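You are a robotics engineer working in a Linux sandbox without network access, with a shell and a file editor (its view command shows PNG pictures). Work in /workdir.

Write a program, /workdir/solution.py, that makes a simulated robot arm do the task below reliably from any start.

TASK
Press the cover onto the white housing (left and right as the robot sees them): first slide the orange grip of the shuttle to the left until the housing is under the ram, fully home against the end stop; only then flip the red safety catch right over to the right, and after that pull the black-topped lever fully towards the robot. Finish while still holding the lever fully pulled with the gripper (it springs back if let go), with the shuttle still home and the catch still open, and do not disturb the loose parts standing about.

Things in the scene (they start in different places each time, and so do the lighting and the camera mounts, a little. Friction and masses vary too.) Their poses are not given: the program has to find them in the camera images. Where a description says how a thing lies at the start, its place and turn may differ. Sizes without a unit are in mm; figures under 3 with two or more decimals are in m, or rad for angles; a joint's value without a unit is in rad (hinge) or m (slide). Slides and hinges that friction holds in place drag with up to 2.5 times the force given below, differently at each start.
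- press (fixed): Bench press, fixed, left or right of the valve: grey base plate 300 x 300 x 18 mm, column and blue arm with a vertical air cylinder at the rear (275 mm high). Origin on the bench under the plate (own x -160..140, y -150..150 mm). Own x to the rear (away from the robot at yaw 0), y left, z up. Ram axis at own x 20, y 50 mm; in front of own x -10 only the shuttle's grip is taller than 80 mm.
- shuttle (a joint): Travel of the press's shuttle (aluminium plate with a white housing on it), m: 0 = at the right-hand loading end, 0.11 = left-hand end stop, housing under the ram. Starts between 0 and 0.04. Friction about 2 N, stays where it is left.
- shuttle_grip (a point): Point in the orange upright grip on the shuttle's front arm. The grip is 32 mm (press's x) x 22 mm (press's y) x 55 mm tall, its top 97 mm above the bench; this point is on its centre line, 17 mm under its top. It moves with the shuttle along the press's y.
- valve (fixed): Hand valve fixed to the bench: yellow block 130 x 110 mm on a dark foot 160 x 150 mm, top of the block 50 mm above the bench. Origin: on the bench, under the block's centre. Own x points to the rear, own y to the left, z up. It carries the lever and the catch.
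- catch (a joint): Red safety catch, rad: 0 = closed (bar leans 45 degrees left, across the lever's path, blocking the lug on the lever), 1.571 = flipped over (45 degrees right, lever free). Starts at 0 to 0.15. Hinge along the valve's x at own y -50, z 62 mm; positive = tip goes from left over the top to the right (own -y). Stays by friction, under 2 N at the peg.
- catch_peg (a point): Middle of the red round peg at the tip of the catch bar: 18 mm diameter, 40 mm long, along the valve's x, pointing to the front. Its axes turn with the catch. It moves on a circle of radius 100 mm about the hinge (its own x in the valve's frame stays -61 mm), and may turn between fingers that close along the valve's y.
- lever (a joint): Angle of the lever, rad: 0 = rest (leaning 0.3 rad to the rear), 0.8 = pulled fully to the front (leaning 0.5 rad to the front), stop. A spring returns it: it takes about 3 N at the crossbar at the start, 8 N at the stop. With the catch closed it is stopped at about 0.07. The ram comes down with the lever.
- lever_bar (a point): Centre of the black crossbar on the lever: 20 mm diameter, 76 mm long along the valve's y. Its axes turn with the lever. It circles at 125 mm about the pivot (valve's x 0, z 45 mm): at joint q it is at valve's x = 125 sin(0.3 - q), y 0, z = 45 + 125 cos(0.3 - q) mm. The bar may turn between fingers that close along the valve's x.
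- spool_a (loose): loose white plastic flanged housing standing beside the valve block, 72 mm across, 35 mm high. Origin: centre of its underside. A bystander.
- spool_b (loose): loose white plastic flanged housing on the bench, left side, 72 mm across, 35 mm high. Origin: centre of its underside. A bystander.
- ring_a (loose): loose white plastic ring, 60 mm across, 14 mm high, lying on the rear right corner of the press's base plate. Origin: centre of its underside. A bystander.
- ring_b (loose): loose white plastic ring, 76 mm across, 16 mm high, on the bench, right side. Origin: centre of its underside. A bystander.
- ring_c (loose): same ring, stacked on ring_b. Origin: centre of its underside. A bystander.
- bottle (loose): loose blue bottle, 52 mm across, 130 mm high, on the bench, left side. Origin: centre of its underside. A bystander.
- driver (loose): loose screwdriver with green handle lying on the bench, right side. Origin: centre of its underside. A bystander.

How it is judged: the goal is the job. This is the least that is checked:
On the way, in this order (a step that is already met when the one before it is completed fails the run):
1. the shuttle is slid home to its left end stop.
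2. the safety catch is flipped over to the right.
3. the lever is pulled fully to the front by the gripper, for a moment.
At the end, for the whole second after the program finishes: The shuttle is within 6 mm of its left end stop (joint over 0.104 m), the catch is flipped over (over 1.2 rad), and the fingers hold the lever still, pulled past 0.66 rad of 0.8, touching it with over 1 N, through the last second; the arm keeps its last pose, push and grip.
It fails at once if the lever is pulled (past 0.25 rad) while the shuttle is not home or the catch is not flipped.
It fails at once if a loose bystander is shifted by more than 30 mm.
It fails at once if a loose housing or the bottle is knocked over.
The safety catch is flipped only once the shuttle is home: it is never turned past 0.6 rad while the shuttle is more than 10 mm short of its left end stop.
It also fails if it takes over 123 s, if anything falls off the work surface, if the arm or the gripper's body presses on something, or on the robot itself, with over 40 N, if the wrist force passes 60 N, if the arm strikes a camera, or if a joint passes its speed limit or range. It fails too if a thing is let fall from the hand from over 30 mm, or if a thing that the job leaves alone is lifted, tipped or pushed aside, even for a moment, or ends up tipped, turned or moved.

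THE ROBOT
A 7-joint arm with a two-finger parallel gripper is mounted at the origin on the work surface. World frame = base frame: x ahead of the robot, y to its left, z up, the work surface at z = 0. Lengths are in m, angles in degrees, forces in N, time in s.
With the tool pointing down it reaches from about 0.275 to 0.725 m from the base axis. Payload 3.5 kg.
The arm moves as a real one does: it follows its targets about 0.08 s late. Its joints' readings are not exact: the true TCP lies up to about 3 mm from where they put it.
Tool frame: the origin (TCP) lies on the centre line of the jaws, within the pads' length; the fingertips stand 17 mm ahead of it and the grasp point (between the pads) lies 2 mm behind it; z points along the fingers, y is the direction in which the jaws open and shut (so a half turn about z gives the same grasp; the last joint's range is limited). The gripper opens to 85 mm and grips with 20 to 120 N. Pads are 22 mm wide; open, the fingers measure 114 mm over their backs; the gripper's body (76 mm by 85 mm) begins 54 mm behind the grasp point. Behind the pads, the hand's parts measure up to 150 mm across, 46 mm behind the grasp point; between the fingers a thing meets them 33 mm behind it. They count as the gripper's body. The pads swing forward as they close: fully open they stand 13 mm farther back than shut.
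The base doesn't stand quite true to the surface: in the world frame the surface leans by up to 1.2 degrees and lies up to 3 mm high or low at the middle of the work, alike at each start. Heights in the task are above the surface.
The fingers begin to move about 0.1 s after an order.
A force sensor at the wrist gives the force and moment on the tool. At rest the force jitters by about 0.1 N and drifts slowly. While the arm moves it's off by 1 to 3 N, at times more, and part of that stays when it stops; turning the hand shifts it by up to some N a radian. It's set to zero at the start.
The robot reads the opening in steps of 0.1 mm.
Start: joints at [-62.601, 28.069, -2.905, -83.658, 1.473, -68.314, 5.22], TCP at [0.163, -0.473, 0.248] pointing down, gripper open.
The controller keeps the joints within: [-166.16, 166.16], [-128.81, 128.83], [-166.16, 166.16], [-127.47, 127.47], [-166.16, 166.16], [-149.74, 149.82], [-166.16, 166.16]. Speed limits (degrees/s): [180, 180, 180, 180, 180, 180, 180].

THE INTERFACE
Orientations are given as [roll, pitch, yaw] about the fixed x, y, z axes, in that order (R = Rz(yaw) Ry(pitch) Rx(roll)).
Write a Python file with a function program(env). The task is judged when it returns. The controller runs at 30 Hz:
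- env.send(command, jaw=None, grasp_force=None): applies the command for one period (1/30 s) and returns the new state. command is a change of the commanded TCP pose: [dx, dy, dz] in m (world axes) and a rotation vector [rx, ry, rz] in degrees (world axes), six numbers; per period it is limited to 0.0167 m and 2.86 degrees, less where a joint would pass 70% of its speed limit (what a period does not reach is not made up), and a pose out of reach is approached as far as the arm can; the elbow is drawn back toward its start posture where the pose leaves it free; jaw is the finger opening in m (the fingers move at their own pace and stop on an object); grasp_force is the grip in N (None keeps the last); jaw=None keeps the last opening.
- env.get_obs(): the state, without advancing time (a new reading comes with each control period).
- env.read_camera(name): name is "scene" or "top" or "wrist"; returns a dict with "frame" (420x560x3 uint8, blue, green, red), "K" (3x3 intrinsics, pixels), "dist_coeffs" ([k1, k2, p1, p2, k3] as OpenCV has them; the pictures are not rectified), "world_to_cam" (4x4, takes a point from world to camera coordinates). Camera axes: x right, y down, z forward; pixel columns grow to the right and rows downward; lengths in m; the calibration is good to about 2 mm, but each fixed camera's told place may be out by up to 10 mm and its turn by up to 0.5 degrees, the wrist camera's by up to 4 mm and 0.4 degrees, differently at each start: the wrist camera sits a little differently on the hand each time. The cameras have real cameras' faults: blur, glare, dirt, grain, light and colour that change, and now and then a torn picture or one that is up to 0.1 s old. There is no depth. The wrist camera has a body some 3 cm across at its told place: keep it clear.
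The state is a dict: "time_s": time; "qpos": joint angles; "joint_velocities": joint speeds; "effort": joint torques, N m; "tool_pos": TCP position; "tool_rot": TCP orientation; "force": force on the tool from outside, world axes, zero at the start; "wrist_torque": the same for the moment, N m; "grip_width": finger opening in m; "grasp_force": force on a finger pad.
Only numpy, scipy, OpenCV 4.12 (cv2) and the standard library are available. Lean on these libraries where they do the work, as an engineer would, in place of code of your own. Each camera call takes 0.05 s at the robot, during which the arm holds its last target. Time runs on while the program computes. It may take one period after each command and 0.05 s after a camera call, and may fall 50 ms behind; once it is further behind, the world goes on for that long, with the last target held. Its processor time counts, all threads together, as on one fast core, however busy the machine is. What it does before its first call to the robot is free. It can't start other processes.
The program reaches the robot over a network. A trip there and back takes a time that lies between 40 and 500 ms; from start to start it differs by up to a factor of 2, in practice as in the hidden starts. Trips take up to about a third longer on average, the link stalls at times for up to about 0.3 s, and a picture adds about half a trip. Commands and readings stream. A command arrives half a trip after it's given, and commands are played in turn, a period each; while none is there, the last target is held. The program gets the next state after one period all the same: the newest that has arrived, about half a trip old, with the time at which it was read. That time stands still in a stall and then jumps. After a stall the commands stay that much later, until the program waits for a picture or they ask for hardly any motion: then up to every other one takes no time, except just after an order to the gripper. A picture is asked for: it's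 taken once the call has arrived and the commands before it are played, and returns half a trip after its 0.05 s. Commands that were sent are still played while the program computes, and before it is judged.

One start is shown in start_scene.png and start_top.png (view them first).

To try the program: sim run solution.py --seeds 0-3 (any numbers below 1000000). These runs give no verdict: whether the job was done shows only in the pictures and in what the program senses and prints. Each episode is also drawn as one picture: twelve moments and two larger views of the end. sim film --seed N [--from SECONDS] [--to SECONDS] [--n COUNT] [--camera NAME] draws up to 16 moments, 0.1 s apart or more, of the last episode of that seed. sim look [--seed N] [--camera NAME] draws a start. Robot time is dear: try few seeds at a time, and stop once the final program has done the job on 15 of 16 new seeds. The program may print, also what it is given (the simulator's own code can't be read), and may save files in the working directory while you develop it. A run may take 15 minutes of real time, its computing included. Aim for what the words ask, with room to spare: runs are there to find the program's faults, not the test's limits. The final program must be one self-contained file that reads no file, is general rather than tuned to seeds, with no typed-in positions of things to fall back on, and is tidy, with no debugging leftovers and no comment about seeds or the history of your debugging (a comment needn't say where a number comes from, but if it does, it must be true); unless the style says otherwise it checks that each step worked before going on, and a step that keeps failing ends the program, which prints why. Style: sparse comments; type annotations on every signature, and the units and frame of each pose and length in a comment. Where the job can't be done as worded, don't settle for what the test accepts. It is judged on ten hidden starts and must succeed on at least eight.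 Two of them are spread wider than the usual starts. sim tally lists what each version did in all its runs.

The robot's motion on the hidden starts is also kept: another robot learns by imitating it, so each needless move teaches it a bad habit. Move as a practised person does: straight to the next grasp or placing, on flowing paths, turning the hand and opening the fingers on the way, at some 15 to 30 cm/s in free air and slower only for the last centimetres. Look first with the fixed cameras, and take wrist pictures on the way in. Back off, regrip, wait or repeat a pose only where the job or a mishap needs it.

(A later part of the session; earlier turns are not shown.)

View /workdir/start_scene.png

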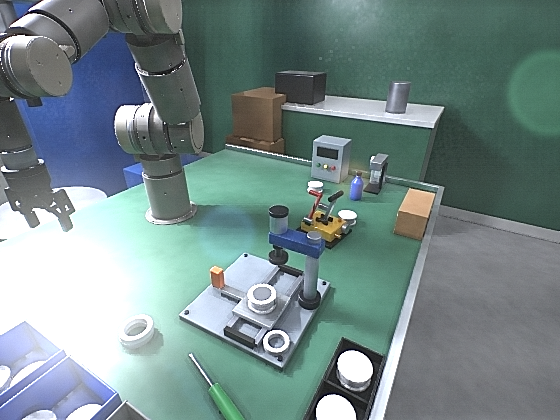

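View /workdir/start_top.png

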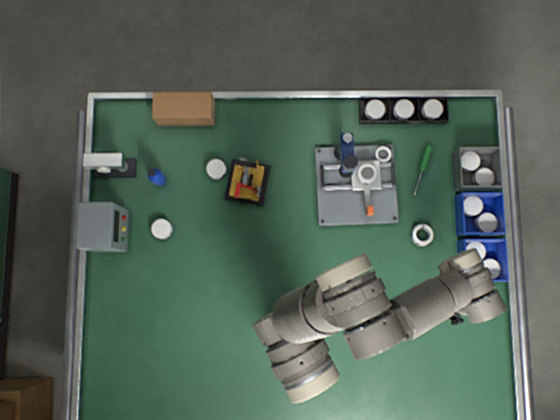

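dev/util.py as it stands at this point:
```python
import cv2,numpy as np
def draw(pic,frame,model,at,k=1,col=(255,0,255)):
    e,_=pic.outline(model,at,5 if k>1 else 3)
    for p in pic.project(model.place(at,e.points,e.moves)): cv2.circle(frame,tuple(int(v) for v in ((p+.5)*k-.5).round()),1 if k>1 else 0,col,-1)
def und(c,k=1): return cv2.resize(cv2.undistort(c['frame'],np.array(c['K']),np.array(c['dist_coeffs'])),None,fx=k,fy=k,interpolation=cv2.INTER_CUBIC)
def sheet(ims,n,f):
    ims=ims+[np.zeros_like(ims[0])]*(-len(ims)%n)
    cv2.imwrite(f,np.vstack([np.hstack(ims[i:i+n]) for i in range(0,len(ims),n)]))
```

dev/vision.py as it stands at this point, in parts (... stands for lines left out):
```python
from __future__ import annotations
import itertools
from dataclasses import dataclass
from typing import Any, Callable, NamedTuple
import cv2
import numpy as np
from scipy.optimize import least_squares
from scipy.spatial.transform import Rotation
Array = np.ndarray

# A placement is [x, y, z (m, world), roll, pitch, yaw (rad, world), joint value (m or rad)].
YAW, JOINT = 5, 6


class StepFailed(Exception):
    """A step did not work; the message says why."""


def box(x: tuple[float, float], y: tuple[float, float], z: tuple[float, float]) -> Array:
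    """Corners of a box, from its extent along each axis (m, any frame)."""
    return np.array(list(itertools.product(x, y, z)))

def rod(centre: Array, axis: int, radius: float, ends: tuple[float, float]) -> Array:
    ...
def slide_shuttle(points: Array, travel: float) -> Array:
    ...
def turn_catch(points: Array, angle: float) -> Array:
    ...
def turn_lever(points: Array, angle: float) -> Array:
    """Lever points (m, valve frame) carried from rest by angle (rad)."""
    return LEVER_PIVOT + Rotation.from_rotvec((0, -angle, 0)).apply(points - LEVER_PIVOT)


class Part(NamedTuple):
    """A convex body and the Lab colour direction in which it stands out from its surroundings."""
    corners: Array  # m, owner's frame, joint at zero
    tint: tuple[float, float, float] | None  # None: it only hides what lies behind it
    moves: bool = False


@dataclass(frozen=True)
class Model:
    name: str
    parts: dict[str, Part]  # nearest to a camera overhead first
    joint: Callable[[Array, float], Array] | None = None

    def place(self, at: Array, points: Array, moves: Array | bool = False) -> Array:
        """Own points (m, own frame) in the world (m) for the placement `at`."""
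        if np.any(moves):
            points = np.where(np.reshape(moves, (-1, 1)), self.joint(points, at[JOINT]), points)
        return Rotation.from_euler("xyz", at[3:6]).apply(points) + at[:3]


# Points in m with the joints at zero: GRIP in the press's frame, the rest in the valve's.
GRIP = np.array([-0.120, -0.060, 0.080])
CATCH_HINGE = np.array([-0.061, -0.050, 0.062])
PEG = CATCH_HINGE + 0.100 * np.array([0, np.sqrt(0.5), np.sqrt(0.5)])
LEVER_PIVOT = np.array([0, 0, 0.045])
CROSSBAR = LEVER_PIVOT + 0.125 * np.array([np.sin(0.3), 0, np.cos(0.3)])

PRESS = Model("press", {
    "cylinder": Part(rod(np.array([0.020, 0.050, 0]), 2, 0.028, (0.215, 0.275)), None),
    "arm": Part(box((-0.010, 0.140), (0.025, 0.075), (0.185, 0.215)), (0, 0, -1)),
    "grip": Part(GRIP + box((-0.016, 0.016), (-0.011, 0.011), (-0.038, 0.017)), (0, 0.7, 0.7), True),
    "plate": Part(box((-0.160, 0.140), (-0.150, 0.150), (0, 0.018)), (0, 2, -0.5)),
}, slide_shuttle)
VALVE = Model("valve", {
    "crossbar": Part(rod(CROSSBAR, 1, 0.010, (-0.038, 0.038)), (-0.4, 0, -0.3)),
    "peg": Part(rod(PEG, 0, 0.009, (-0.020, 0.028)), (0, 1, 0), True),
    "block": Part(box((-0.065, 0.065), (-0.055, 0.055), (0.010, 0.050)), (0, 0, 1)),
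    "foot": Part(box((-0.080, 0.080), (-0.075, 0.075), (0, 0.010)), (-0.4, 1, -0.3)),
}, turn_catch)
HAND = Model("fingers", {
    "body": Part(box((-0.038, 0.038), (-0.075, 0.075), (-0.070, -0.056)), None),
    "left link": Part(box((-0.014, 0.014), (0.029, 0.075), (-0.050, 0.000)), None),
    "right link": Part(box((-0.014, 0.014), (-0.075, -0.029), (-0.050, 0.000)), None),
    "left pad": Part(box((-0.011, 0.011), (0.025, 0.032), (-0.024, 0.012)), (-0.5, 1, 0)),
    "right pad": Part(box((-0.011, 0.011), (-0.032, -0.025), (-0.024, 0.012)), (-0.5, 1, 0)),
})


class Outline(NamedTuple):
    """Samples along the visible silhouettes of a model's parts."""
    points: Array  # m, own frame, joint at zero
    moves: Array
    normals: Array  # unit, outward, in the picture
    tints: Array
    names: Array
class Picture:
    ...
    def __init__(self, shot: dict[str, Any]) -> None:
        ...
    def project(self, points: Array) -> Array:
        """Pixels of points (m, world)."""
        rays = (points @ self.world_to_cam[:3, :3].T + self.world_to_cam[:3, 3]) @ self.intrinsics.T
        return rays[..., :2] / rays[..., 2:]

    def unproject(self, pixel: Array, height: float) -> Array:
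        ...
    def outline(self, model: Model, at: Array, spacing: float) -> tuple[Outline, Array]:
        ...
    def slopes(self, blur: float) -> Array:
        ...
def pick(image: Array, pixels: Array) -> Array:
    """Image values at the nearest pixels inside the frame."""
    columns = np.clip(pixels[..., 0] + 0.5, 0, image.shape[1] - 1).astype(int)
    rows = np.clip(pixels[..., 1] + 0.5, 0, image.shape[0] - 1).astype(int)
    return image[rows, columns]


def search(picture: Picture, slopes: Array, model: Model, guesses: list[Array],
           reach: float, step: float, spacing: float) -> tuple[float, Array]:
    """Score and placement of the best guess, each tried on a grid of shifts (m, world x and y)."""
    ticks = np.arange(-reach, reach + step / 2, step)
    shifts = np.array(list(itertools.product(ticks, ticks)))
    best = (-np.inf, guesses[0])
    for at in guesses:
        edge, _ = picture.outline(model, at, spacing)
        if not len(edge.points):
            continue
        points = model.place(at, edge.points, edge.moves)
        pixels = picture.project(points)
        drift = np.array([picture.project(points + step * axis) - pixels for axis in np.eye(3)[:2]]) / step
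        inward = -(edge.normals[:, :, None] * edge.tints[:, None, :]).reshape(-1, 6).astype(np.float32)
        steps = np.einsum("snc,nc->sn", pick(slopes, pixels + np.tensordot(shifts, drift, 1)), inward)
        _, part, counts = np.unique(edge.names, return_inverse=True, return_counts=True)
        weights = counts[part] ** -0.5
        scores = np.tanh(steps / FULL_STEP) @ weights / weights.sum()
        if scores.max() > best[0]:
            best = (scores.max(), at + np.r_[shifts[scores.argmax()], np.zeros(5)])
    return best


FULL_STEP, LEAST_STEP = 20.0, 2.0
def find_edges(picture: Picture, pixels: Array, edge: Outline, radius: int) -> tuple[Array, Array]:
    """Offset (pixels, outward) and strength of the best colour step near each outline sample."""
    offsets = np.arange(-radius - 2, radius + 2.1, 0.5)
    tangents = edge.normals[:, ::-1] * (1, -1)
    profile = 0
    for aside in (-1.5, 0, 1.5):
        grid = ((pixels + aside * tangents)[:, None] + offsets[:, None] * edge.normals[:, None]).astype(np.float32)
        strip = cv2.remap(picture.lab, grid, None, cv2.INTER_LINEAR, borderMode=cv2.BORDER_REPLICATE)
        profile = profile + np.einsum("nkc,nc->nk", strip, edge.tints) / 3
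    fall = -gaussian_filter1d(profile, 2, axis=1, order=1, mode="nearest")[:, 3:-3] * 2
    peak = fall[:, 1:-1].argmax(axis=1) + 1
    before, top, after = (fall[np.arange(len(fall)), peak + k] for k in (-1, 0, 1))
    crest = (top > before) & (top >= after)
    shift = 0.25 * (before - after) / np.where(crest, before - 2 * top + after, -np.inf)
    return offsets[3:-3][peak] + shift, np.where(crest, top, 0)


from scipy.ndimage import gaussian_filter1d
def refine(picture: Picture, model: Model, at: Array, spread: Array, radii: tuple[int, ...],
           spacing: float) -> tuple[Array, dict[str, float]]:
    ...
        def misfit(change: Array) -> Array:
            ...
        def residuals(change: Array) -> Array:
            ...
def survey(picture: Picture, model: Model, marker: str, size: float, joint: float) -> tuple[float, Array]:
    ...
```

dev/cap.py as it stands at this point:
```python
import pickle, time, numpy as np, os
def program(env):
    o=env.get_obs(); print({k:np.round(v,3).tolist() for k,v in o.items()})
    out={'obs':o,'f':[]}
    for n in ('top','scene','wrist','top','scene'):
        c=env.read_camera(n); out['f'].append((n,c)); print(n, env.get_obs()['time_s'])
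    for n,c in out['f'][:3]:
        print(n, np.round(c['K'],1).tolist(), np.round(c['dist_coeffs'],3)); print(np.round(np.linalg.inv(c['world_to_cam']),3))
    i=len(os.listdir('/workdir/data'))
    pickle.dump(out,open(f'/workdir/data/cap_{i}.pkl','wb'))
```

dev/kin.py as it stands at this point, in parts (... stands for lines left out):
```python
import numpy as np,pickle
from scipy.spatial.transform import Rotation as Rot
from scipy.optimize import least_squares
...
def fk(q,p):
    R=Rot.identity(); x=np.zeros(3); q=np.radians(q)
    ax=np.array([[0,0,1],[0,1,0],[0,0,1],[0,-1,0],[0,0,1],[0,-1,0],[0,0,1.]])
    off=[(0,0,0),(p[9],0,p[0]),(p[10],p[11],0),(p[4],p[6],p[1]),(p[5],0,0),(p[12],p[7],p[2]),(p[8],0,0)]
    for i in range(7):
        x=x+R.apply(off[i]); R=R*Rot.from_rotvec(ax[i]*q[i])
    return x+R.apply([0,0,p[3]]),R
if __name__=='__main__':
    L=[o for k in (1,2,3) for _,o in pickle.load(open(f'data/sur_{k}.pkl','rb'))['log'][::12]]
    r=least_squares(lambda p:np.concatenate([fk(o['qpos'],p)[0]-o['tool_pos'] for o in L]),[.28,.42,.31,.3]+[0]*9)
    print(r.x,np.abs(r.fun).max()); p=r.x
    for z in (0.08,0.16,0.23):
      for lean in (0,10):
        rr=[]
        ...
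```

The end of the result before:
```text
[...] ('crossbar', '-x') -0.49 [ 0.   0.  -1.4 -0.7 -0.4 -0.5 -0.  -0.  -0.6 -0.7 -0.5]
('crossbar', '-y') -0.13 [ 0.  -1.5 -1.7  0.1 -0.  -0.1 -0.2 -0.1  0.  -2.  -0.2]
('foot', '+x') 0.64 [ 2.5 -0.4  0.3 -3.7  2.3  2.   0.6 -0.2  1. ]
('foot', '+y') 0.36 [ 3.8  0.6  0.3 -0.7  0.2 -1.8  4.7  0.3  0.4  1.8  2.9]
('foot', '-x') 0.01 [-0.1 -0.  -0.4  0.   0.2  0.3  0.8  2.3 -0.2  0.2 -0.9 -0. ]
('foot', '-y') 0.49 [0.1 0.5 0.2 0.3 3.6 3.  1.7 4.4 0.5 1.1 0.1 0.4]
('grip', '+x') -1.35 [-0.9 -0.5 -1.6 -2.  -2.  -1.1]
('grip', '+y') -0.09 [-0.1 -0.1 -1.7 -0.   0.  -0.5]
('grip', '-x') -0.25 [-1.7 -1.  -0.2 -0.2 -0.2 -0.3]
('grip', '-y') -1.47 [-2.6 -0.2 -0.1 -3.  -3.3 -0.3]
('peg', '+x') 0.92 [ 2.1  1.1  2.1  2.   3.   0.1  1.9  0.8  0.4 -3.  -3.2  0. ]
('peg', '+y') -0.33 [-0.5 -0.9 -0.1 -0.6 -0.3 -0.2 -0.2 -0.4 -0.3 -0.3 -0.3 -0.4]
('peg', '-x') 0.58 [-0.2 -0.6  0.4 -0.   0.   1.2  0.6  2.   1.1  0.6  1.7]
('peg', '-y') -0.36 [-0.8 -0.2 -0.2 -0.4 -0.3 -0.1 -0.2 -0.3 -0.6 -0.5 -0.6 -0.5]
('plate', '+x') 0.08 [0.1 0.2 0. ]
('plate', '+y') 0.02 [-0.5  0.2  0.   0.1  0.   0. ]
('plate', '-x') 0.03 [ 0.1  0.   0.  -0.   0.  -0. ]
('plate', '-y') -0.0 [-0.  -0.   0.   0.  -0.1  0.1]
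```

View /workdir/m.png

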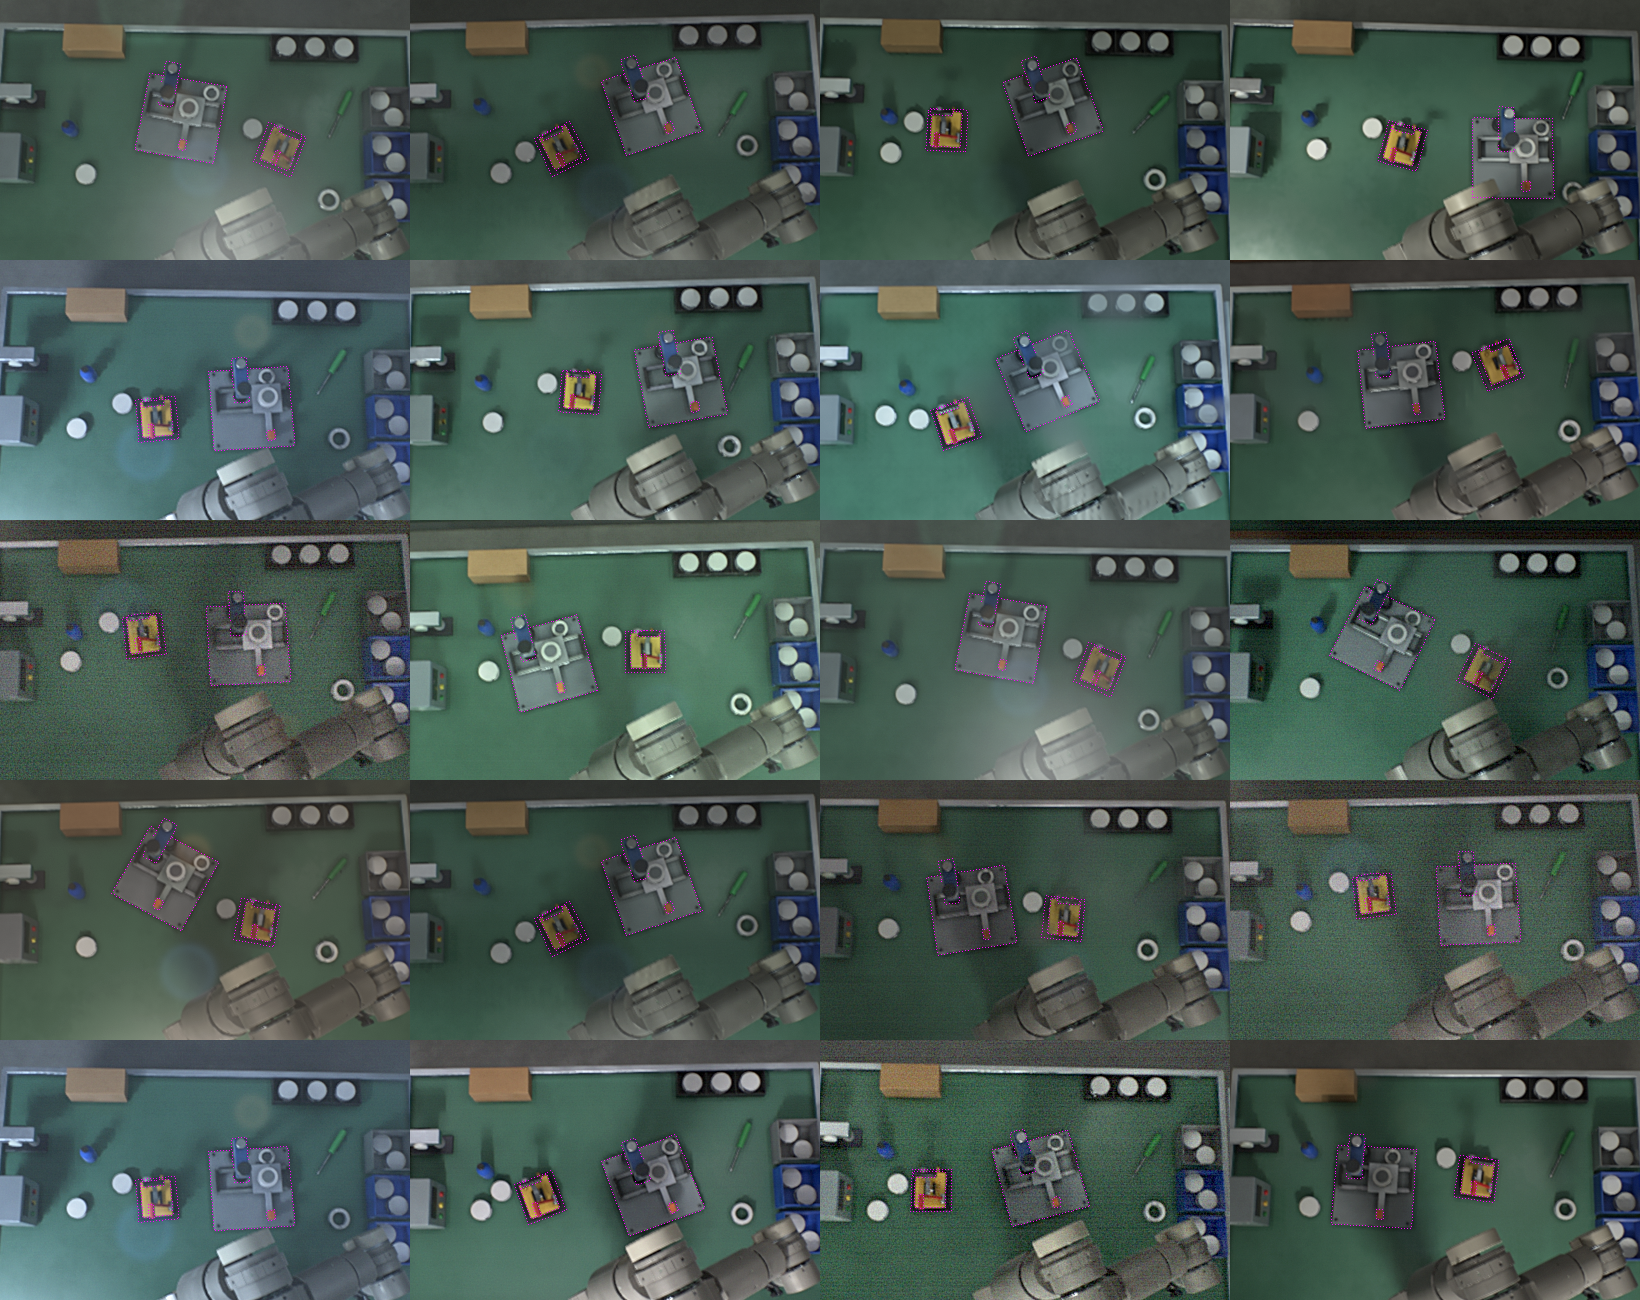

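```bash
cd /workdir; cat > solution.py <<'E'
"""Slide the shuttle home, flip the safety catch, then pull the lever and hold it.

The top camera finds press and valve by their outlines. A wrist picture above each handle refines
that, relative to the fingers in the same picture. Each handle is gripped, carried along its joint
and eased against its stop, which the wrist force confirms.
"""
from __future__ import annotations

import itertools
from typing import Any, Callable, NamedTuple

import cv2
import numpy as np
from scipy.interpolate import BPoly, make_interp_spline
from scipy.ndimage import gaussian_filter1d
from scipy.optimize import least_squares
from scipy.spatial.transform import Rotation

Array = np.ndarray
Span = tuple[float, float]

TRIES = 3
PERIOD = 1 / 30  # s
RAMP = 0.45  # s to gather or shed speed
TRAVEL_SPEED, APPROACH_SPEED, CREEP_SPEED = 0.28, 0.18, 0.006  # m/s
TURN_RATE = np.radians(75)  # rad/s
VIEW_HEIGHT = 0.225  # m, TCP above the bench for wrist pictures and travel
INNER_RADIUS = 0.38  # m from the base axis, kept clear while travelling
JAW_OPEN = 0.050  # m
GRIP_FORCE, BUMP_FORCE = 20.0, 35.0  # N
CREEP_LEAD = 0.0025  # m the command may run ahead of the newest reading near a stop
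STOP_MARGIN = 0.001  # m short of the expected stop, where creeping begins
STOP_TOLERANCE = 0.006  # m between a stop as seen and as felt
FULL_STEP, LEAST_SLOPE = 20.0, 2.0  # Lab units: a clear colour step, the faintest edge per pixel

# A placement is [x, y, z (m, world), roll, pitch, yaw (rad, world), joint value (m or rad)].
# A spread is how far each of these is expected to lie from its guess.
YAW, JOINT = 5, 6
TOP_SPREAD = np.array([0.02, 0.02, 0.001, 0.002, 0.002, 0.05, 0.01])
WRIST_SPREAD = np.array([0.02, 0.02, 0.005, 0.005, 0.005, 0.05, 0.05])
HAND_SPREAD = np.array([0.003, 0.003, 0.0005, 0.0005, 0.0005, 0.0005, 1.0])


class StepFailed(Exception):
    """A step did not work; the message says why."""


# ---------------------------------------------------------------- shapes

def box(x: Span, y: Span, z: Span) -> Array:
    """Corners of a box from its extent along each axis (m, owner's frame)."""
    return np.array(list(itertools.product(x, y, z)))


def rod(centre: Array, axis: int, radius: float, ends: Span) -> Array:
    """Rim points of a cylinder along one axis, its ends measured from centre (m, owner's frame)."""
    rims = [(end, radius * np.cos(a), radius * np.sin(a))
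            for end in ends for a in np.linspace(0, 2 * np.pi, 24, endpoint=False)]
    return centre + np.roll(rims, axis, axis=1)


# m, joints at zero: GRIP in the press's frame, the others in the valve's
GRIP = np.array([-0.120, -0.060, 0.080])
CATCH_HINGE = np.array([-0.061, -0.050, 0.062])
PEG = CATCH_HINGE + 0.100 * np.array([0, np.sqrt(0.5), np.sqrt(0.5)])
LEVER_PIVOT = np.array([0, 0, 0.045])
CROSSBAR = LEVER_PIVOT + 0.125 * np.array([np.sin(0.3), 0, np.cos(0.3)])


def slide_shuttle(points: Array, travel: float) -> Array:
    """Points of the shuttle (m, press's frame) after its travel (m)."""
    return points + (0, travel, 0)


def turn_catch(points: Array, angle: float) -> Array:
    """Points of the catch (m, valve's frame) after its turn (rad)."""
    return CATCH_HINGE + Rotation.from_rotvec((angle, 0, 0)).apply(points - CATCH_HINGE)


def turn_lever(points: Array, angle: float) -> Array:
    """Points of the lever (m, valve's frame) after its turn (rad)."""
    return LEVER_PIVOT + Rotation.from_rotvec((0, -angle, 0)).apply(points - LEVER_PIVOT)


class Part(NamedTuple):
    """A convex body, and the Lab direction in which its colour stands out."""
    corners: Array  # m, owner's frame, joint at zero
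    tint: tuple[float, float, float] | None  # None: it only hides what lies behind it
    moves: bool = False


class Model(NamedTuple):
    name: str
    parts: dict[str, Part]  # nearest to the camera first
    key_parts: tuple[str, ...]  # a wrist picture must show these
    joint: Callable[[Array, float], Array] | None = None

    def place(self, at: Array, points: Array, moves: Array | bool = False) -> Array:
        """Points (m, own frame, joint at zero) in the world (m) under the placement `at`."""
        if np.any(moves):
            points = np.where(np.reshape(moves, (-1, 1)), self.joint(points, at[JOINT]), points)
        return Rotation.from_euler("xyz", at[3:6]).apply(points) + at[:3]


PRESS = Model("press", {
    "cylinder": Part(rod(np.array([0.020, 0.050, 0]), 2, 0.028, (0.215, 0.275)), None),
    "arm": Part(box((-0.010, 0.140), (0.025, 0.075), (0.185, 0.215)), (0, 0, -1)),
    "grip": Part(GRIP + box((-0.0155, 0.0155), (-0.0105, 0.0105), (-0.036, 0.0165)), (0, 0.7, 0.7), True),
    "plate": Part(box((-0.160, 0.140), (-0.150, 0.150), (0, 0.018)), (0, 2, -0.5)),
}, ("grip", "plate"), slide_shuttle)
VALVE = Model("valve", {
    "crossbar": Part(rod(CROSSBAR, 1, 0.010, (-0.038, 0.038)), (-0.4, 0, -0.3)),
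    "peg": Part(rod(PEG, 0, 0.009, (-0.020, 0.029)), (0, 1, 0), True),
    "block": Part(box((-0.065, 0.065), (-0.055, 0.055), (0.010, 0.050)), (0, 0, 1)),
    "foot": Part(box((-0.080, 0.080), (-0.075, 0.075), (0, 0.010)), (-0.2, 1.5, -0.4)),
}, ("peg", "block"), turn_catch)
HAND = Model("hand", {  # tool frame, jaws at JAW_OPEN
    "body": Part(box((-0.038, 0.038), (-0.075, 0.075), (-0.070, -0.056)), None),
    "link a": Part(box((-0.016, 0.016), (0.029, 0.075), (-0.050, 0.004)), None),
    "link b": Part(box((-0.016, 0.016), (-0.075, -0.029), (-0.050, 0.004)), None),
    "pad a": Part(box((-0.011, 0.011), (0.025, 0.032), (-0.024, 0.012)), (-0.5, 1, 0)),
    "pad b": Part(box((-0.011, 0.011), (-0.032, -0.025), (-0.024, 0.012)), (-0.5, 1, 0)),
}, ("pad a", "pad b"))


class Control(NamedTuple):
    """A handle that is carried along its joint to a stop."""
    name: str
    fixture: Model
    handle: Array  # where the TCP holds it: m, fixture's frame, joint at zero
    joint: Callable[[Array, float], Array]
    stop: float  # joint value, m or rad
    arm: float  # m of handle travel per unit of the joint
    width: float  # m between the pads
    hand_yaw: float  # rad, fixture's frame
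    speed: float  # m/s
    stop_force: float  # N against the motion that only the stop can give
    seen_joint: Span  # range of the fixture's visible joint (m or rad) when this handle is taken

    def track(self, at: Array, value: float) -> Array:
        """The handle (m, world) at a joint value (m or rad)."""
        return self.fixture.place(at, self.joint(self.handle, value))

    def start(self, at: Array) -> float:
        """The joint value (m or rad) as seen; the lever, not tracked, rests on its spring at zero."""
        return max(at[JOINT], 0.0) if self.joint is self.fixture.joint else 0.0


# The peg is held towards its free end and the crossbar beside its stem, so the fingertips stay clear.
SHUTTLE = Control("shuttle", PRESS, GRIP, slide_shuttle, 0.110, 1.0, 0.022, 0.0, 0.12, 11.0, (0, 0.110))
CATCH = Control("catch", VALVE, PEG - (0.004, 0, 0), turn_catch, 1.571, 0.100, 0.018, 0.0, 0.13, 12.0, (0, 1.571))
LEVER = Control("lever", VALVE, CROSSBAR - (0, 0.024, 0), turn_lever, 0.8, 0.125, 0.020, -np.pi / 2, 0.10, 17.0,
                (1.3, 1.7))


# ---------------------------------------------------------------- seeing

class Outline(NamedTuple):
    """Samples along the visible silhouettes of a model's parts."""
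    points: Array  # m, model's frame, joint at zero
    moves: Array
    normals: Array  # outward in the picture
    tints: Array
    names: Array


def pick(image: Array, pixels: Array) -> Array:
    """Image values at the nearest pixels inside the frame."""
    columns = np.clip(pixels[..., 0] + 0.5, 0, image.shape[1] - 1).astype(int)
    rows = np.clip(pixels[..., 1] + 0.5, 0, image.shape[0] - 1).astype(int)
    return image[rows, columns]


class Picture:
    """A rectified Lab picture in which models are fitted; `blur` (pixels) sets the scale of detail."""

    def __init__(self, shot: dict[str, Any], blur: float) -> None:
        self.intrinsics = np.array(shot["K"], float)
        self.world_to_cam = np.array(shot["world_to_cam"], float)
        self.blur = blur
        frame = cv2.undistort(cv2.medianBlur(shot["frame"], 3), self.intrinsics, np.array(shot["dist_coeffs"], float))
        self.lab = cv2.cvtColor(frame, cv2.COLOR_BGR2Lab).astype(np.float32)
        smooth = cv2.GaussianBlur(self.lab, (0, 0), blur)
        self.steps = np.dstack([cv2.Sobel(smooth, -1, *order, scale=2.5 * blur / 8) for order in ((1, 0), (0, 1))])
        self.hidden = np.ones(frame.shape[:2], np.uint8)
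        self.hidden[8:-8, 8:-8] = 0

    def project(self, points: Array) -> Array:
        """Pixels of points (m, world)."""
        rays = (points @ self.world_to_cam[:3, :3].T + self.world_to_cam[:3, 3]) @ self.intrinsics.T
        return rays[..., :2] / rays[..., 2:]

    def spots(self, part: Part, size: float) -> list[Array]:
        """Where (m, world) blobs of the part's colour and of this size (pixels) lie, strongest first."""
        tinted = self.lab @ np.float32(part.tint)
        blobs = cv2.GaussianBlur(tinted, (0, 0), size) - cv2.GaussianBlur(tinted, (0, 0), 2.5 * size)
        rows, columns = np.nonzero(blobs == cv2.dilate(blobs, np.ones((25, 25))))
        pixels = np.c_[columns, rows, np.ones(len(rows))][np.argsort(-blobs[rows, columns])]
        pose = np.linalg.inv(self.world_to_cam)  # camera in the world, m
        rays = pixels @ np.linalg.inv(self.intrinsics).T @ pose[:3, :3].T
        return list(pose[:3, 3] + rays * (part.corners[:, 2].mean() - pose[2, 3]) / rays[:, 2:])

    def outline(self, model: Model, at: Array, spacing: float) -> tuple[Outline, Array]:
        """The model's silhouettes, sampled every `spacing` pixels, and the mask of all it hides."""
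        hidden, found = self.hidden.copy(), []
        for name, part in model.parts.items():
            pixels = self.project(model.place(at, part.corners, part.moves))
            hull = cv2.convexHull(pixels.astype(np.float32), returnPoints=False).ravel()
            if part.tint is not None:
                loop = np.r_[hull, hull[0]]
                sides = np.diff(pixels[loop], axis=0)
                lengths = np.linalg.norm(sides, axis=1)
                along = np.interp(np.arange(spacing / 2, lengths.sum(), spacing),
                                  np.r_[0, np.cumsum(lengths)], np.arange(len(loop)))
                side, share = along.astype(int), along[:, None] % 1
                points = (1 - share) * part.corners[loop[side]] + share * part.corners[loop[side + 1]]
                normals = sides[side, ::-1] * (1, -1) / lengths[side, None]
                seen = pick(hidden, self.project(model.place(at, points, part.moves))) == 0
                found.append((points[seen], np.full(seen.sum(), part.moves), normals[seen],
                              np.tile(part.tint, (seen.sum(), 1)), np.full(seen.sum(), name)))
            cv2.fillConvexPoly(hidden, pixels[hull].round().astype(np.int32), 1)
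        edge = Outline(*map(np.concatenate, zip(*found)))
        if not len(edge.points):
            raise StepFailed(f"the {model.name} is out of view")
        return edge, hidden

    def search(self, model: Model, guesses: list[Array], reach: float = 0.0, step: float = 0.004) -> Array:
        """The best of the guessed placements, each tried on a grid of shifts (m, world x and y)."""
        ticks = np.arange(-reach, reach + step / 2, step)
        shifts = np.array(list(itertools.product(ticks, ticks)))
        best_score, best = -np.inf, guesses[0]
        for at in guesses:
            edge, _ = self.outline(model, at, 3 * self.blur)
            points = model.place(at, edge.points, edge.moves)
            pixels = self.project(points)
            drift = np.array([self.project(points + step * axis) - pixels for axis in np.eye(3)[:2]]) / step
            inward = -(edge.normals[:, :, None] * edge.tints[:, None, :]).reshape(-1, 6).astype(np.float32)
            steps = np.einsum("snc,nc->sn", pick(self.steps, pixels + np.tensordot(shifts, drift, 1)), inward)
            _, part, counts = np.unique(edge.names, return_inverse=True, return_counts=True)
            weights = counts[part] ** -0.5
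            scores = np.tanh(steps / FULL_STEP) @ weights / weights.sum()
            if scores.max() > best_score:
                best_score, best = scores.max(), at + np.r_[shifts[scores.argmax()], np.zeros(5)]
        return best

    def edges(self, pixels: Array, edge: Outline, radius: int) -> tuple[Array, Array]:
        """Pixel and slope of the steepest fall of its tint within `radius` pixels of each sample."""
        offsets = np.arange(-radius - 2, radius + 2.1, 0.5)
        across = pixels[:, None] + offsets[:, None] * edge.normals[:, None]
        tangents = edge.normals[:, None, ::-1] * (1, -1)
        strip = np.mean([cv2.remap(self.lab, np.float32(across + aside * tangents), None, cv2.INTER_LINEAR)
                         for aside in (-1.5, 0, 1.5)], axis=0)
        profile = np.einsum("nkc,nc->nk", strip, edge.tints)
        fall = -2 * gaussian_filter1d(profile, 2, axis=1, order=1, mode="nearest")
        peak = fall[:, 4:-4].argmax(axis=1) + 4
        before, top, after = (fall[np.arange(len(fall)), peak + k] for k in (-1, 0, 1))
        crest = (top > before) & (top >= after)
        offset = offsets[peak] + 0.25 * (before - after) / np.where(crest, before - 2 * top + after, np.inf)
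        return pixels + offset[:, None] * edge.normals, np.where(crest, top, 0)

    def refine(self, model: Model, guess: Array, spread: Array,
               radii: tuple[int, ...]) -> tuple[Array, dict[str, float]]:
        """The placement that best fits the edges, and the share of each part's outline that agrees."""
        def gaps(change: Array) -> Array:
            pixels = self.project(model.place(guess + change * spread, edge.points, edge.moves))
            return np.sum((pixels - found) * edge.normals, axis=1)

        def residuals(change: Array) -> Array:
            gap = gaps(change)
            return np.r_[np.clip(slope / LEAST_SLOPE - 0.5, 0, 1) * gap / np.hypot(1, gap / (0.4 * radius)), change]

        change, at = np.zeros(len(guess)), guess
        for radius in radii:
            edge, _ = self.outline(model, at, 1.5 * self.blur)
            found, slope = self.edges(self.project(model.place(at, edge.points, edge.moves)), edge, radius)
            change = least_squares(residuals, change, method="lm", xtol=1e-3, ftol=1e-3).x
            at = guess + change * spread
        agrees = (np.abs(gaps(change)) < 1.5) & (slope > LEAST_SLOPE)
        return at, {name: agrees[edge.names == name].sum() / max(np.sum(edge.names == name), 1)
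                    for name in model.parts}


def find_from_above(picture: Picture, model: Model, marker: str, size: float, base: str, joint: float) -> Array:
    """Placement of a fixture, sought around blobs (size in pixels) of its marker part's colour."""
    part = model.parts[marker]
    spots = [spot for spot in picture.spots(part, size) if 0.3 < spot[0] < 0.95 and abs(spot[1]) < 0.55][:3]
    guesses = [np.r_[(spot - Rotation.from_euler("z", yaw).apply(part.corners.mean(axis=0)))[:2], 0, 0, 0, yaw, joint]
               for spot in spots for yaw in np.radians(np.arange(-50, 51, 5))]
    if guesses:
        at, support = picture.refine(model, picture.search(model, guesses, 0.030, 0.005), TOP_SPREAD, (3, 2))
        if support[base] > 0.6:
            return at
    raise StepFailed(f"the top camera does not show the {model.name}")


def find_fixtures(env: Any) -> tuple[Array, Array]:
    """Rough placements of press and valve."""
    for tries_left in reversed(range(TRIES)):
        picture = Picture(env.read_camera("top"), 1.5)
        try:
            return (find_from_above(picture, PRESS, "arm", 5, "plate", 0.02),
                    find_from_above(picture, VALVE, "block", 10, "block", 0.07))
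        except StepFailed as why:
            if not tries_left:
                raise
            print(f"looking again: {why}")


class WristCamera:
    """Places fixtures relative to the fingers, which cancels the error of the camera's mount."""

    def __init__(self, env: Any) -> None:
        self.env = env
        self.finger_offsets: list[Array] = []  # m, tool frame: fingers as seen minus as told

    def inspect(self, model: Model, rough: Array, joint_range: Span) -> Array:
        """Fine placement of a fixture whose visible joint may lie anywhere in joint_range (m or rad)."""
        picture = Picture(self.env.read_camera("wrist"), 2.5)
        offset = self.finger_offset(picture, self.env.get_obs())
        at = picture.search(model, [rough + turn * np.eye(7)[YAW] for turn in np.radians((-3, 0, 3))], 0.040)
        at = picture.search(model, [np.r_[at[:JOINT], value] for value in np.linspace(*joint_range, 32)])
        at, support = picture.refine(model, at, WRIST_SPREAD, (7, 4, 3))
        for name in model.key_parts:
            if support[name] < 0.45:
                raise StepFailed(f"the wrist camera does not show the {model.name}'s {name} where it should be")
        return at - np.r_[offset, np.zeros(4)]

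    def finger_offset(self, picture: Picture, state: dict[str, Any]) -> Array:
        """How far (m, world) the fingers appear from their told place; also masks the hand out."""
        told = np.r_[state["tool_pos"], np.radians(state["tool_rot"]), 0]
        tool = Rotation.from_euler("xyz", told[3:6])
        at, support = picture.refine(HAND, picture.search(HAND, [told], 0.007, 0.001), HAND_SPREAD, (4, 3))
        picture.hidden = picture.outline(HAND, at, picture.blur)[1]
        if min(support[name] for name in HAND.key_parts) > 0.45:
            self.finger_offsets.append(tool.inv().apply(at[:3] - told[:3]))
        return tool.apply(np.median(self.finger_offsets or [np.zeros(3)], axis=0))


# ---------------------------------------------------------------- moving

def curve(*controls: Array) -> Array:
    """Points along the Bezier curve with these control points (m, world)."""
    return BPoly(np.array(controls)[:, None], (0, 1))(np.linspace(0, 1, 80))


class Arm:
    """Streams smooth motions and keeps track of the commanded TCP pose (m, world)."""

    def __init__(self, env: Any) -> None:
        self.env = env
        self.jaw_order: float | None = JAW_OPEN  # m, goes out with the next command
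        self.synchronise()

    def synchronise(self) -> None:
        """Take pose and force bias from the arm as it stands free and at rest."""
        self.state = self.env.get_obs()
        self.position = np.array(self.state["tool_pos"], float)
        self.rotation = Rotation.from_euler("xyz", self.state["tool_rot"], degrees=True)
        self.force_bias = np.array(self.state["force"], float)

    def force(self) -> Array:
        """Outside force on the tool (N, world)."""
        return self.state["force"] - self.force_bias

    def send(self, position: Array, rotation: Rotation) -> None:
        """Command a TCP pose (m, world) for one period."""
        change = np.r_[position - self.position, (rotation * self.rotation.inv()).as_rotvec(degrees=True)]
        self.state = self.env.send(change, jaw=self.jaw_order, grasp_force=GRIP_FORCE if self.jaw_order is not None else None)
        self.position, self.rotation, self.jaw_order = position, rotation, None

    def hold(self, seconds: float) -> None:
        for _ in range(round(seconds / PERIOD)):
            self.send(self.position, self.rotation)

    def follow(self, path: Array, speed: float, rotation: Rotation, turn_span: Span = (0, 1),
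               close: bool = False, guarded: bool = True) -> None:
        """Run along a path (m, world) at a speed (m/s), turning over a share of its length."""
        lengths = np.linalg.norm(np.diff(path, axis=0), axis=1) + 1e-9
        turned = np.interp(np.r_[0, np.cumsum(lengths)] / lengths.sum(), turn_span, (0, 1))
        first = self.rotation
        turn = (rotation * first.inv()).as_rotvec()
        seconds = np.maximum(lengths / speed, np.diff(turned) * np.linalg.norm(turn) / TURN_RATE)
        timeline = make_interp_spline(np.r_[0, np.cumsum(seconds)] / seconds.sum(), np.c_[path, turned], k=1)
        pace = np.convolve(np.ones(int(seconds.sum() / PERIOD) + 1), np.hanning(round(RAMP / PERIOD) + 2)[1:-1])
        samples = timeline(np.cumsum(pace) / pace.sum())
        shares = gaussian_filter1d(samples[:, 3], 2, mode="nearest")
        for index, (sample, share) in enumerate(zip(samples, np.r_[shares[:-1], 1])):
            if close and len(samples) - index == round(0.2 / PERIOD):
                self.jaw_order = 0.0
            self.send(sample[:3], Rotation.from_rotvec(share * turn) * first)
            if guarded and np.linalg.norm(self.force()) > BUMP_FORCE:
                raise StepFailed(f"the hand met {np.linalg.norm(self.force()):.0f} N on its way")

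    def travel(self, goal: Array, rotation: Rotation, guarded: bool) -> None:
        """Draw the fingers back along their axis and swing over to goal (m, world) in one motion."""
        back = self.rotation.apply((0, 0, -1))
        rise = max(goal[2] - self.position[2], 0) * back / back[2]
        path = curve(self.position, self.position + rise / 2, self.position + rise, goal)
        radii = np.linalg.norm(path[:, :2], axis=1)
        shortfall = max(min(INNER_RADIUS, radii[0], radii[-1]) - radii.min(), 0)
        bulge = shortfall * np.sin(np.pi * np.linspace(0, 1, len(path)) ** 3)
        path[:, :2] *= (1 + bulge / radii)[:, None]
        self.follow(path, TRAVEL_SPEED, rotation, (0.15 if rise.any() else 0, 1), guarded=guarded)

    def grasp(self, goal: Array, rotation: Rotation, width: float) -> None:
        """Come down on goal (m, world) along the fingers and close on a thing this wide (m)."""
        above = goal + rotation.apply((0, 0, -0.6 * (self.position[2] - goal[2])))
        self.follow(curve(self.position, above, above, goal), APPROACH_SPEED, rotation, (0, 0.6), close=True)
        for _ in range(round(2.5 / PERIOD)):
            if self.holds(width):
                return
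            self.hold(PERIOD)
        raise StepFailed(f"the fingers closed to {1000 * self.state['grip_width']:.1f} mm, not {1000 * width:.0f} mm")

    def holds(self, width: float) -> bool:
        """Whether the fingers press on a thing of this width (m)."""
        return abs(self.state["grip_width"] - width) < 0.004 and self.state["grasp_force"] > GRIP_FORCE / 4

    def release(self) -> None:
        self.jaw_order = JAW_OPEN
        self.hold(0.2)


# ---------------------------------------------------------------- the job

def hand_rotation(control: Control, at: Array) -> Rotation:
    """Hand orientation (world) for a handle, leaning back towards the robot as far as reach allows.

    The lean keeps the wrist camera away from the ram and the elbow bent at a far handle.
    """
    radii = [np.linalg.norm(control.track(at, value)[:2]) for value in np.linspace(0, control.stop, 5)]  # m
    lean = np.interp(min(radii), (0.35, 0.42), (0, 10)) + np.interp(max(radii), (0.67, 0.77), (0, 10))  # degrees
    return (Rotation.from_euler("xyz", at[3:6]) * Rotation.from_euler("y", -lean, degrees=True)
            * Rotation.from_euler("xz", (np.pi, control.hand_yaw)))


def drive_to_stop(arm: Arm, control: Control, at: Array, start: float) -> None:
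    """Carry the gripped handle from joint value `start` (m or rad) until its stop pushes back."""
    value = control.stop - STOP_MARGIN / control.arm
    arm.follow(np.array([control.track(at, v) for v in np.linspace(start, value, 80)]), control.speed, arm.rotation)

    end = control.track(at, control.stop)  # m, world
    onward = end - control.track(at, value)
    onward /= np.linalg.norm(onward)
    for _ in range(round(6 / PERIOD)):
        reached = arm.state["tool_pos"]
        if (reached - end) @ onward > -STOP_TOLERANCE and -arm.force() @ onward > control.stop_force:
            if not arm.holds(control.width):
                raise StepFailed("it slipped out of the fingers")
            return
        if (arm.position - reached) @ onward < CREEP_LEAD and (reached - end) @ onward < STOP_TOLERANCE:
            value += CREEP_SPEED * PERIOD / control.arm
        arm.send(control.track(at, value), arm.rotation)
    raise StepFailed("its stop was not felt where it should be")


def operate(arm: Arm, camera: WristCamera, control: Control, at: Array) -> Array:
    """Look at a handle, grip it and take it to its stop; returns the fixture's refined placement."""
    for attempt in range(TRIES):
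        try:
            rotation = hand_rotation(control, at)
            handle, back = control.track(at, control.start(at)), rotation.apply((0, 0, -1))
            arm.travel(handle + back * (at[2] + VIEW_HEIGHT - handle[2]) / back[2], rotation, guarded=attempt == 0)
            arm.hold(0.1)
            at = camera.inspect(control.fixture, at, control.seen_joint)
            arm.synchronise()

            # Gripping 1 mm on along the joint lets the handle centre itself away from its first stop.
            start = control.start(at) + 0.001 / control.arm
            arm.grasp(control.track(at, start), hand_rotation(control, at), control.width)
            drive_to_stop(arm, control, at, start)
            print(f"{control.name}: at its stop")
            return np.r_[at[:JOINT], control.stop] if control.joint is control.fixture.joint else at
        except StepFailed as why:
            print(f"{control.name}, try {attempt + 1}: {why}")
            arm.release()
    raise StepFailed(f"the {control.name} failed {TRIES} times")


def program(env: Any) -> None:
    try:
        press, valve = find_fixtures(env)
        arm, camera = Arm(env), WristCamera(env)
        operate(arm, camera, SHUTTLE, press)
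        arm.release()
        valve = operate(arm, camera, CATCH, valve)
        arm.release()
        operate(arm, camera, LEVER, valve)
    except StepFailed as why:
        print(f"stopped: {why}")
E
cat > dev/tail.py <<'E'

import pickle, os, copy, time as _time
_program, _drive, _inspect = program, drive_to_stop, WristCamera.inspect
REC={'log':[],'shots':[],'drive':[],'insp':[]}
class Env:
    def __init__(s,e): s.e=e
    def get_obs(s): return s.e.get_obs()
    def read_camera(s,n):
        c=s.e.read_camera(n); REC['shots'].append((n,c,s.e.get_obs(),len(REC['log']))); return c
    def send(s,c,jaw=None,grasp_force=None):
        o=s.e.send(c,jaw=jaw,grasp_force=grasp_force); REC['log'].append((np.array(c),jaw,o)); return o
def drive_to_stop(arm,control,at,start):
    i=len(REC['log']); r={'name':control.name,'at':at,'start':start,'i0':i,'p0':arm.position.copy(),'bias':arm.force_bias.copy()}; REC['drive'].append(r)
    try: _drive(arm,control,at,start)
    finally: r['i1']=len(REC['log'])
def inspect(self,model,rough,jr):
    r={'model':model.name,'rough':rough,'jr':jr,'shot':len(REC['shots'])}; REC['insp'].append(r)
    r['at']=_inspect(self,model,rough,jr); r['fo']=list(self.finger_offsets); return r['at']
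WristCamera.inspect=inspect
def program(env):
    e=Env(env)
    try:
        _program(e); REC['end']=len(REC['log'])
        for _ in range(24): e.send(np.zeros(6))
    finally:
        p=REC['shots'][0][1]['world_to_cam']; name='run_%s_%d.pkl'%(TAG,int(abs(p[:3,3].sum())*1e7)%100000)
        pickle.dump(REC,open('/workdir/data/'+name,'wb')); print(name)
E
cat > dev/go.sh <<'E'
#!/bin/bash
cd /workdir; { cat solution.py; echo "TAG='$1'"; cat dev/tail.py; } > dev/logged.py; sim run dev/logged.py --seeds $2
E
chmod +x dev/go.sh
cat > dev/t3.py <<'E'
import sys,pickle,time; sys.path[:0]=['.','dev']
from solution import *; from util import *
np.set_printoptions(suppress=True,linewidth=200,precision=1)
ims=[]
for k in (1,2,3):
    d=pickle.load(open(f'data/sur_{k}.pkl','rb'))
    class E:
        def read_camera(s,n): return d['top'] if n=='top' else s.f[2]
        def get_obs(s): return s.f[3]
    e=E(); P,V=find_fixtures(e)
    for i in (2,3,4,5):
        e.f=d['f'][i]; cam=WristCamera(e); t=time.time()
        try: at=cam.inspect(VALVE if i>2 else PRESS,V if i>2 else P,(0,1.571) if i>2 else (0,.11))
        except StepFailed as w: print(w); continue
        print(k,i,at[:3]*1000,np.degrees(at[3:6]),round(at[6],3),np.array(cam.finger_offsets)*1000,round(time.time()-t,3))
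        pic=Picture(e.f[2],2.5); told=np.r_[e.f[3]['tool_pos'],np.radians(e.f[3]['tool_rot']),0]
        h,su=pic.refine(HAND,pic.search(HAND,[told],.007,.001),HAND_SPREAD,(4,3)); print('    ',su['pad a'],su['pad b'])
        im=und(e.f[2],3); draw(pic,im,HAND,h,3); ims.append(im[760:1140,520:1200])
sheet(ims,3,'m.png')
E
python3 dev/t3.py
```

View /workdir/m.png

```text
1 2 [547.  296.2   4.5] [-0.1  0.  -4.1] -0.001 [[-2.4  2.  -0.3]] 0.143
     1.0 0.8461538461538461
1 3 [542.7 -98.6   0.3] [  0.7   0.1 -13.3] 0.141 [] 0.241
     1.0 0.14285714285714285
1 4 [544.  -97.2   0.1] [  0.8   0.7 -13.3] 0.145 [[-2.8  1.9  0.1]] 0.397
     1.0 0.46153846153846156
1 5 [ 543.3 -101.1   -1.5] [  0.2   0.1 -13.2] 0.143 [[-3.   1.9 -0. ]] 0.414
     1.0 0.8461538461538461
2 2 [ 585.4 -241.1   -5.6] [ 0.  -0.1 12.4] 0.024 [[-1.8 -1.7 -0.1]] 0.124
     0.8333333333333334 1.0
2 3 [576.9 161.8   0.3] [ 0.   0.6 -5.5] 0.162 [[-1.7 -1.8  0.1]] 0.298
     1.0 1.0
2 4 [576.8 161.6  -0.1] [ 0.4  0.7 -5.8] 0.16 [[-1.8 -1.9  0. ]] 0.272
     1.0 1.0
2 5 [576.2 159.1   0.8] [ 0.4  0.4 -5.6] 0.138 [[-1.7 -2.   0.1]] 0.316
     1.0 1.0
the press is out of view
3 3 [463.8 331.4   4.2] [ 0.5 -0.1 -0.2] 0.144 [[-3.4  1.1  0.6]] 0.15
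     1.0 1.0
3 4 [461.7 331.6   2.6] [ 0.7  0.2 -0.3] 0.14 [[-2.9  1.3  0.5]] 0.335
     1.0 1.0
3 5 [460.4 330.5   1.2] [ 0.4  0.1 -0.2] 0.117 [[-3.   1.3  0.5]] 0.297
     0.9230769230769231 1.0
```

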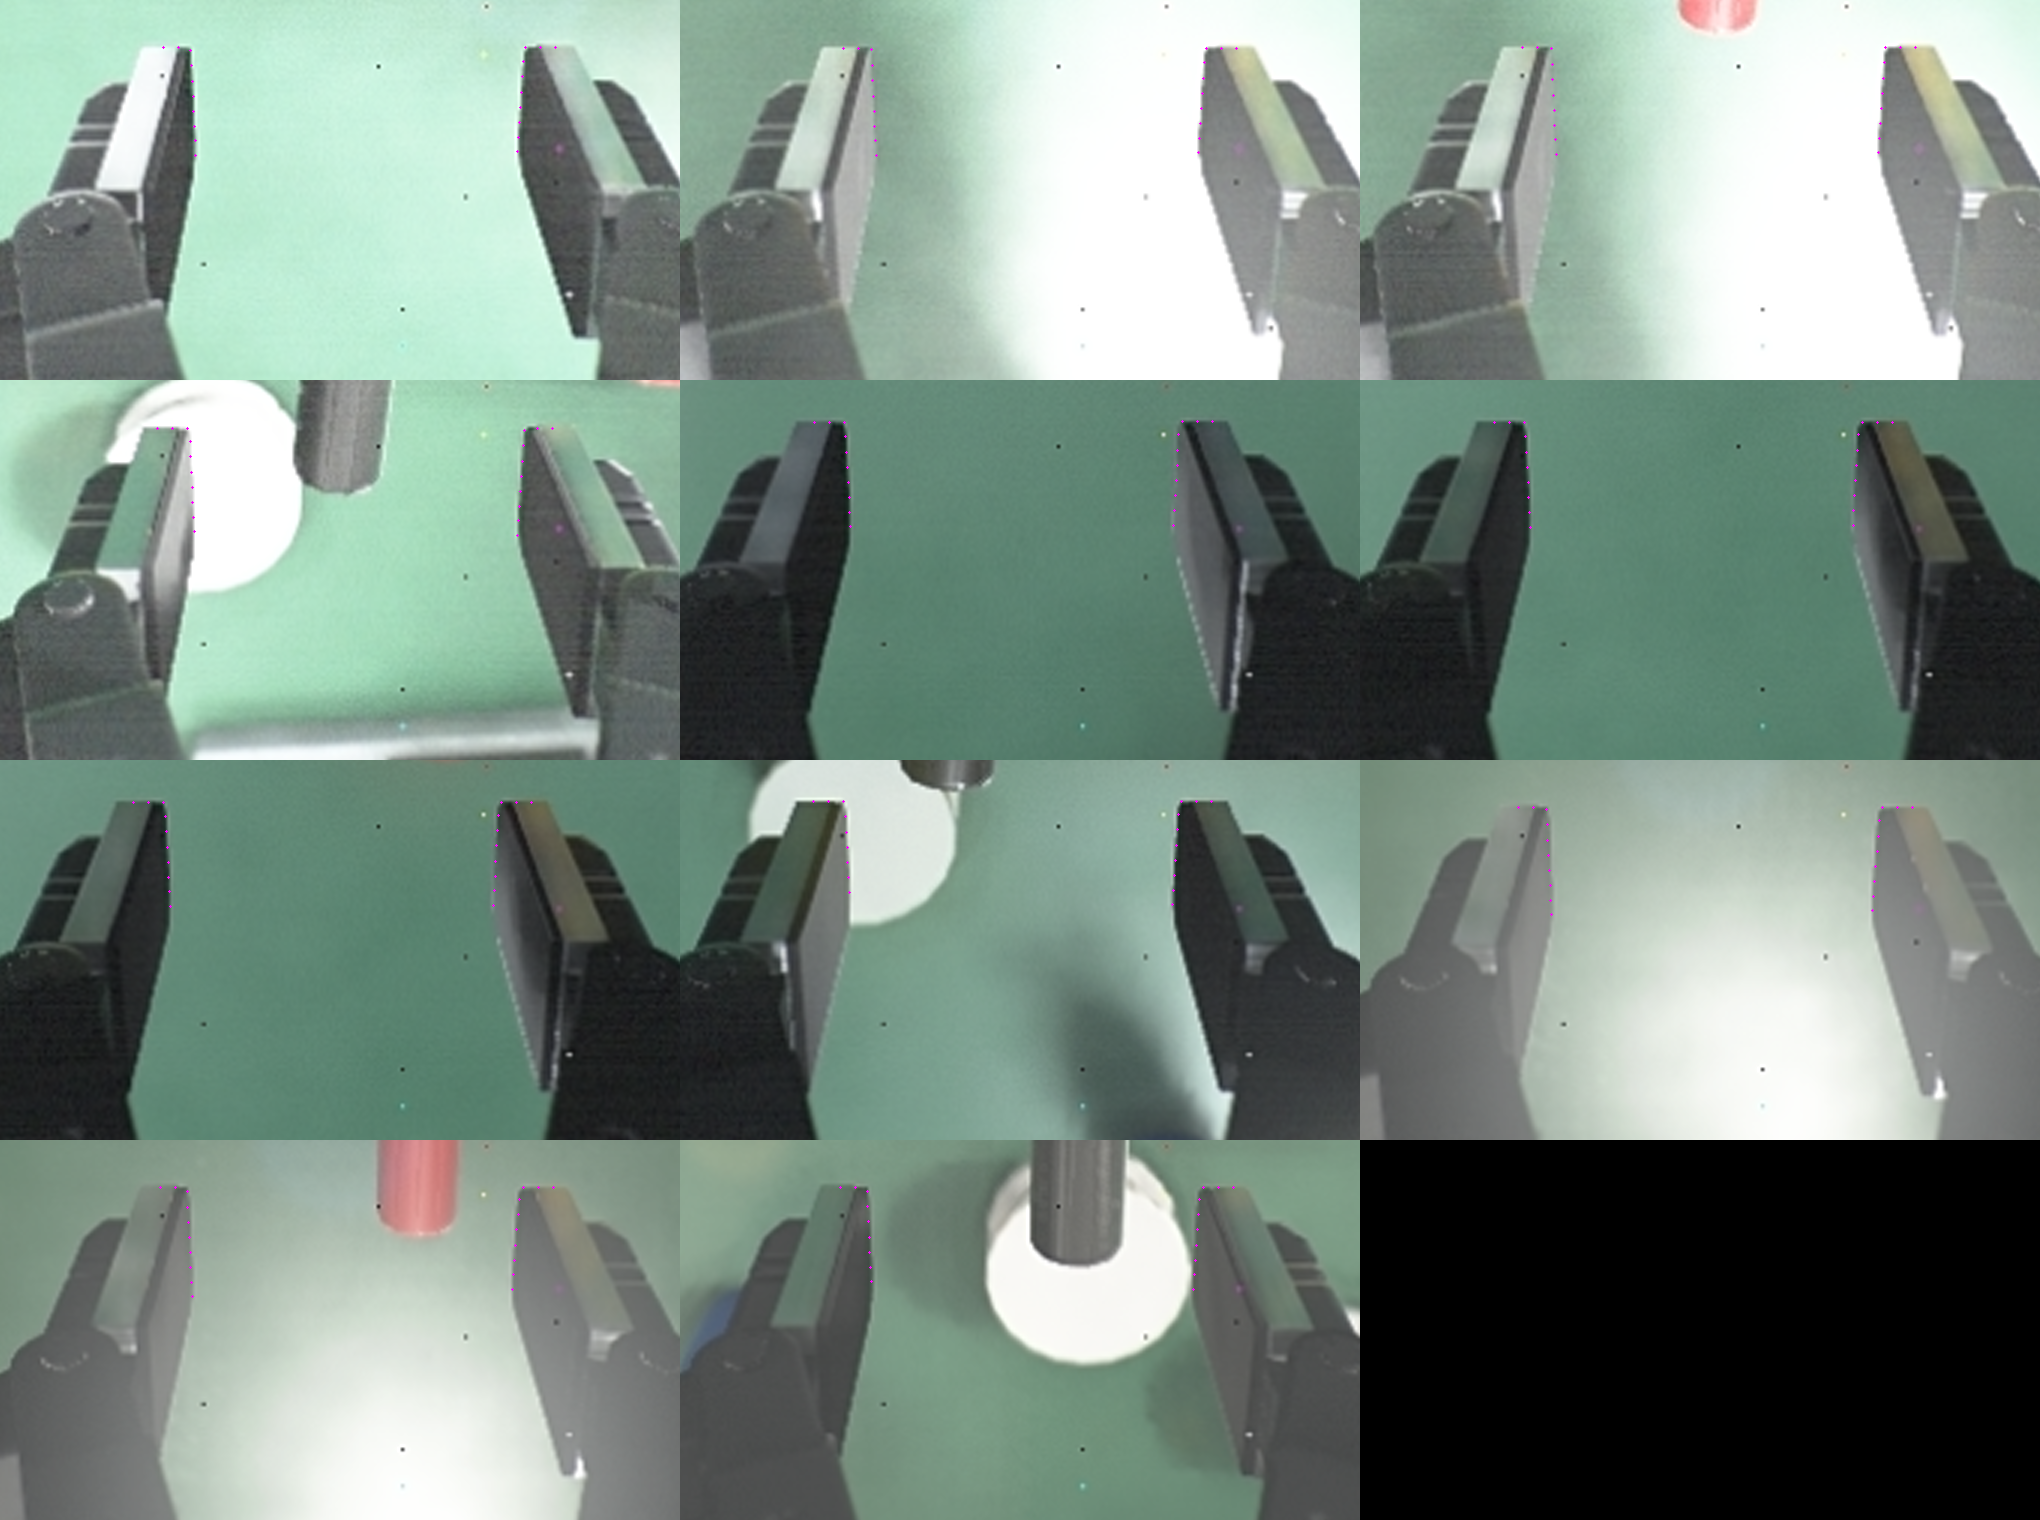

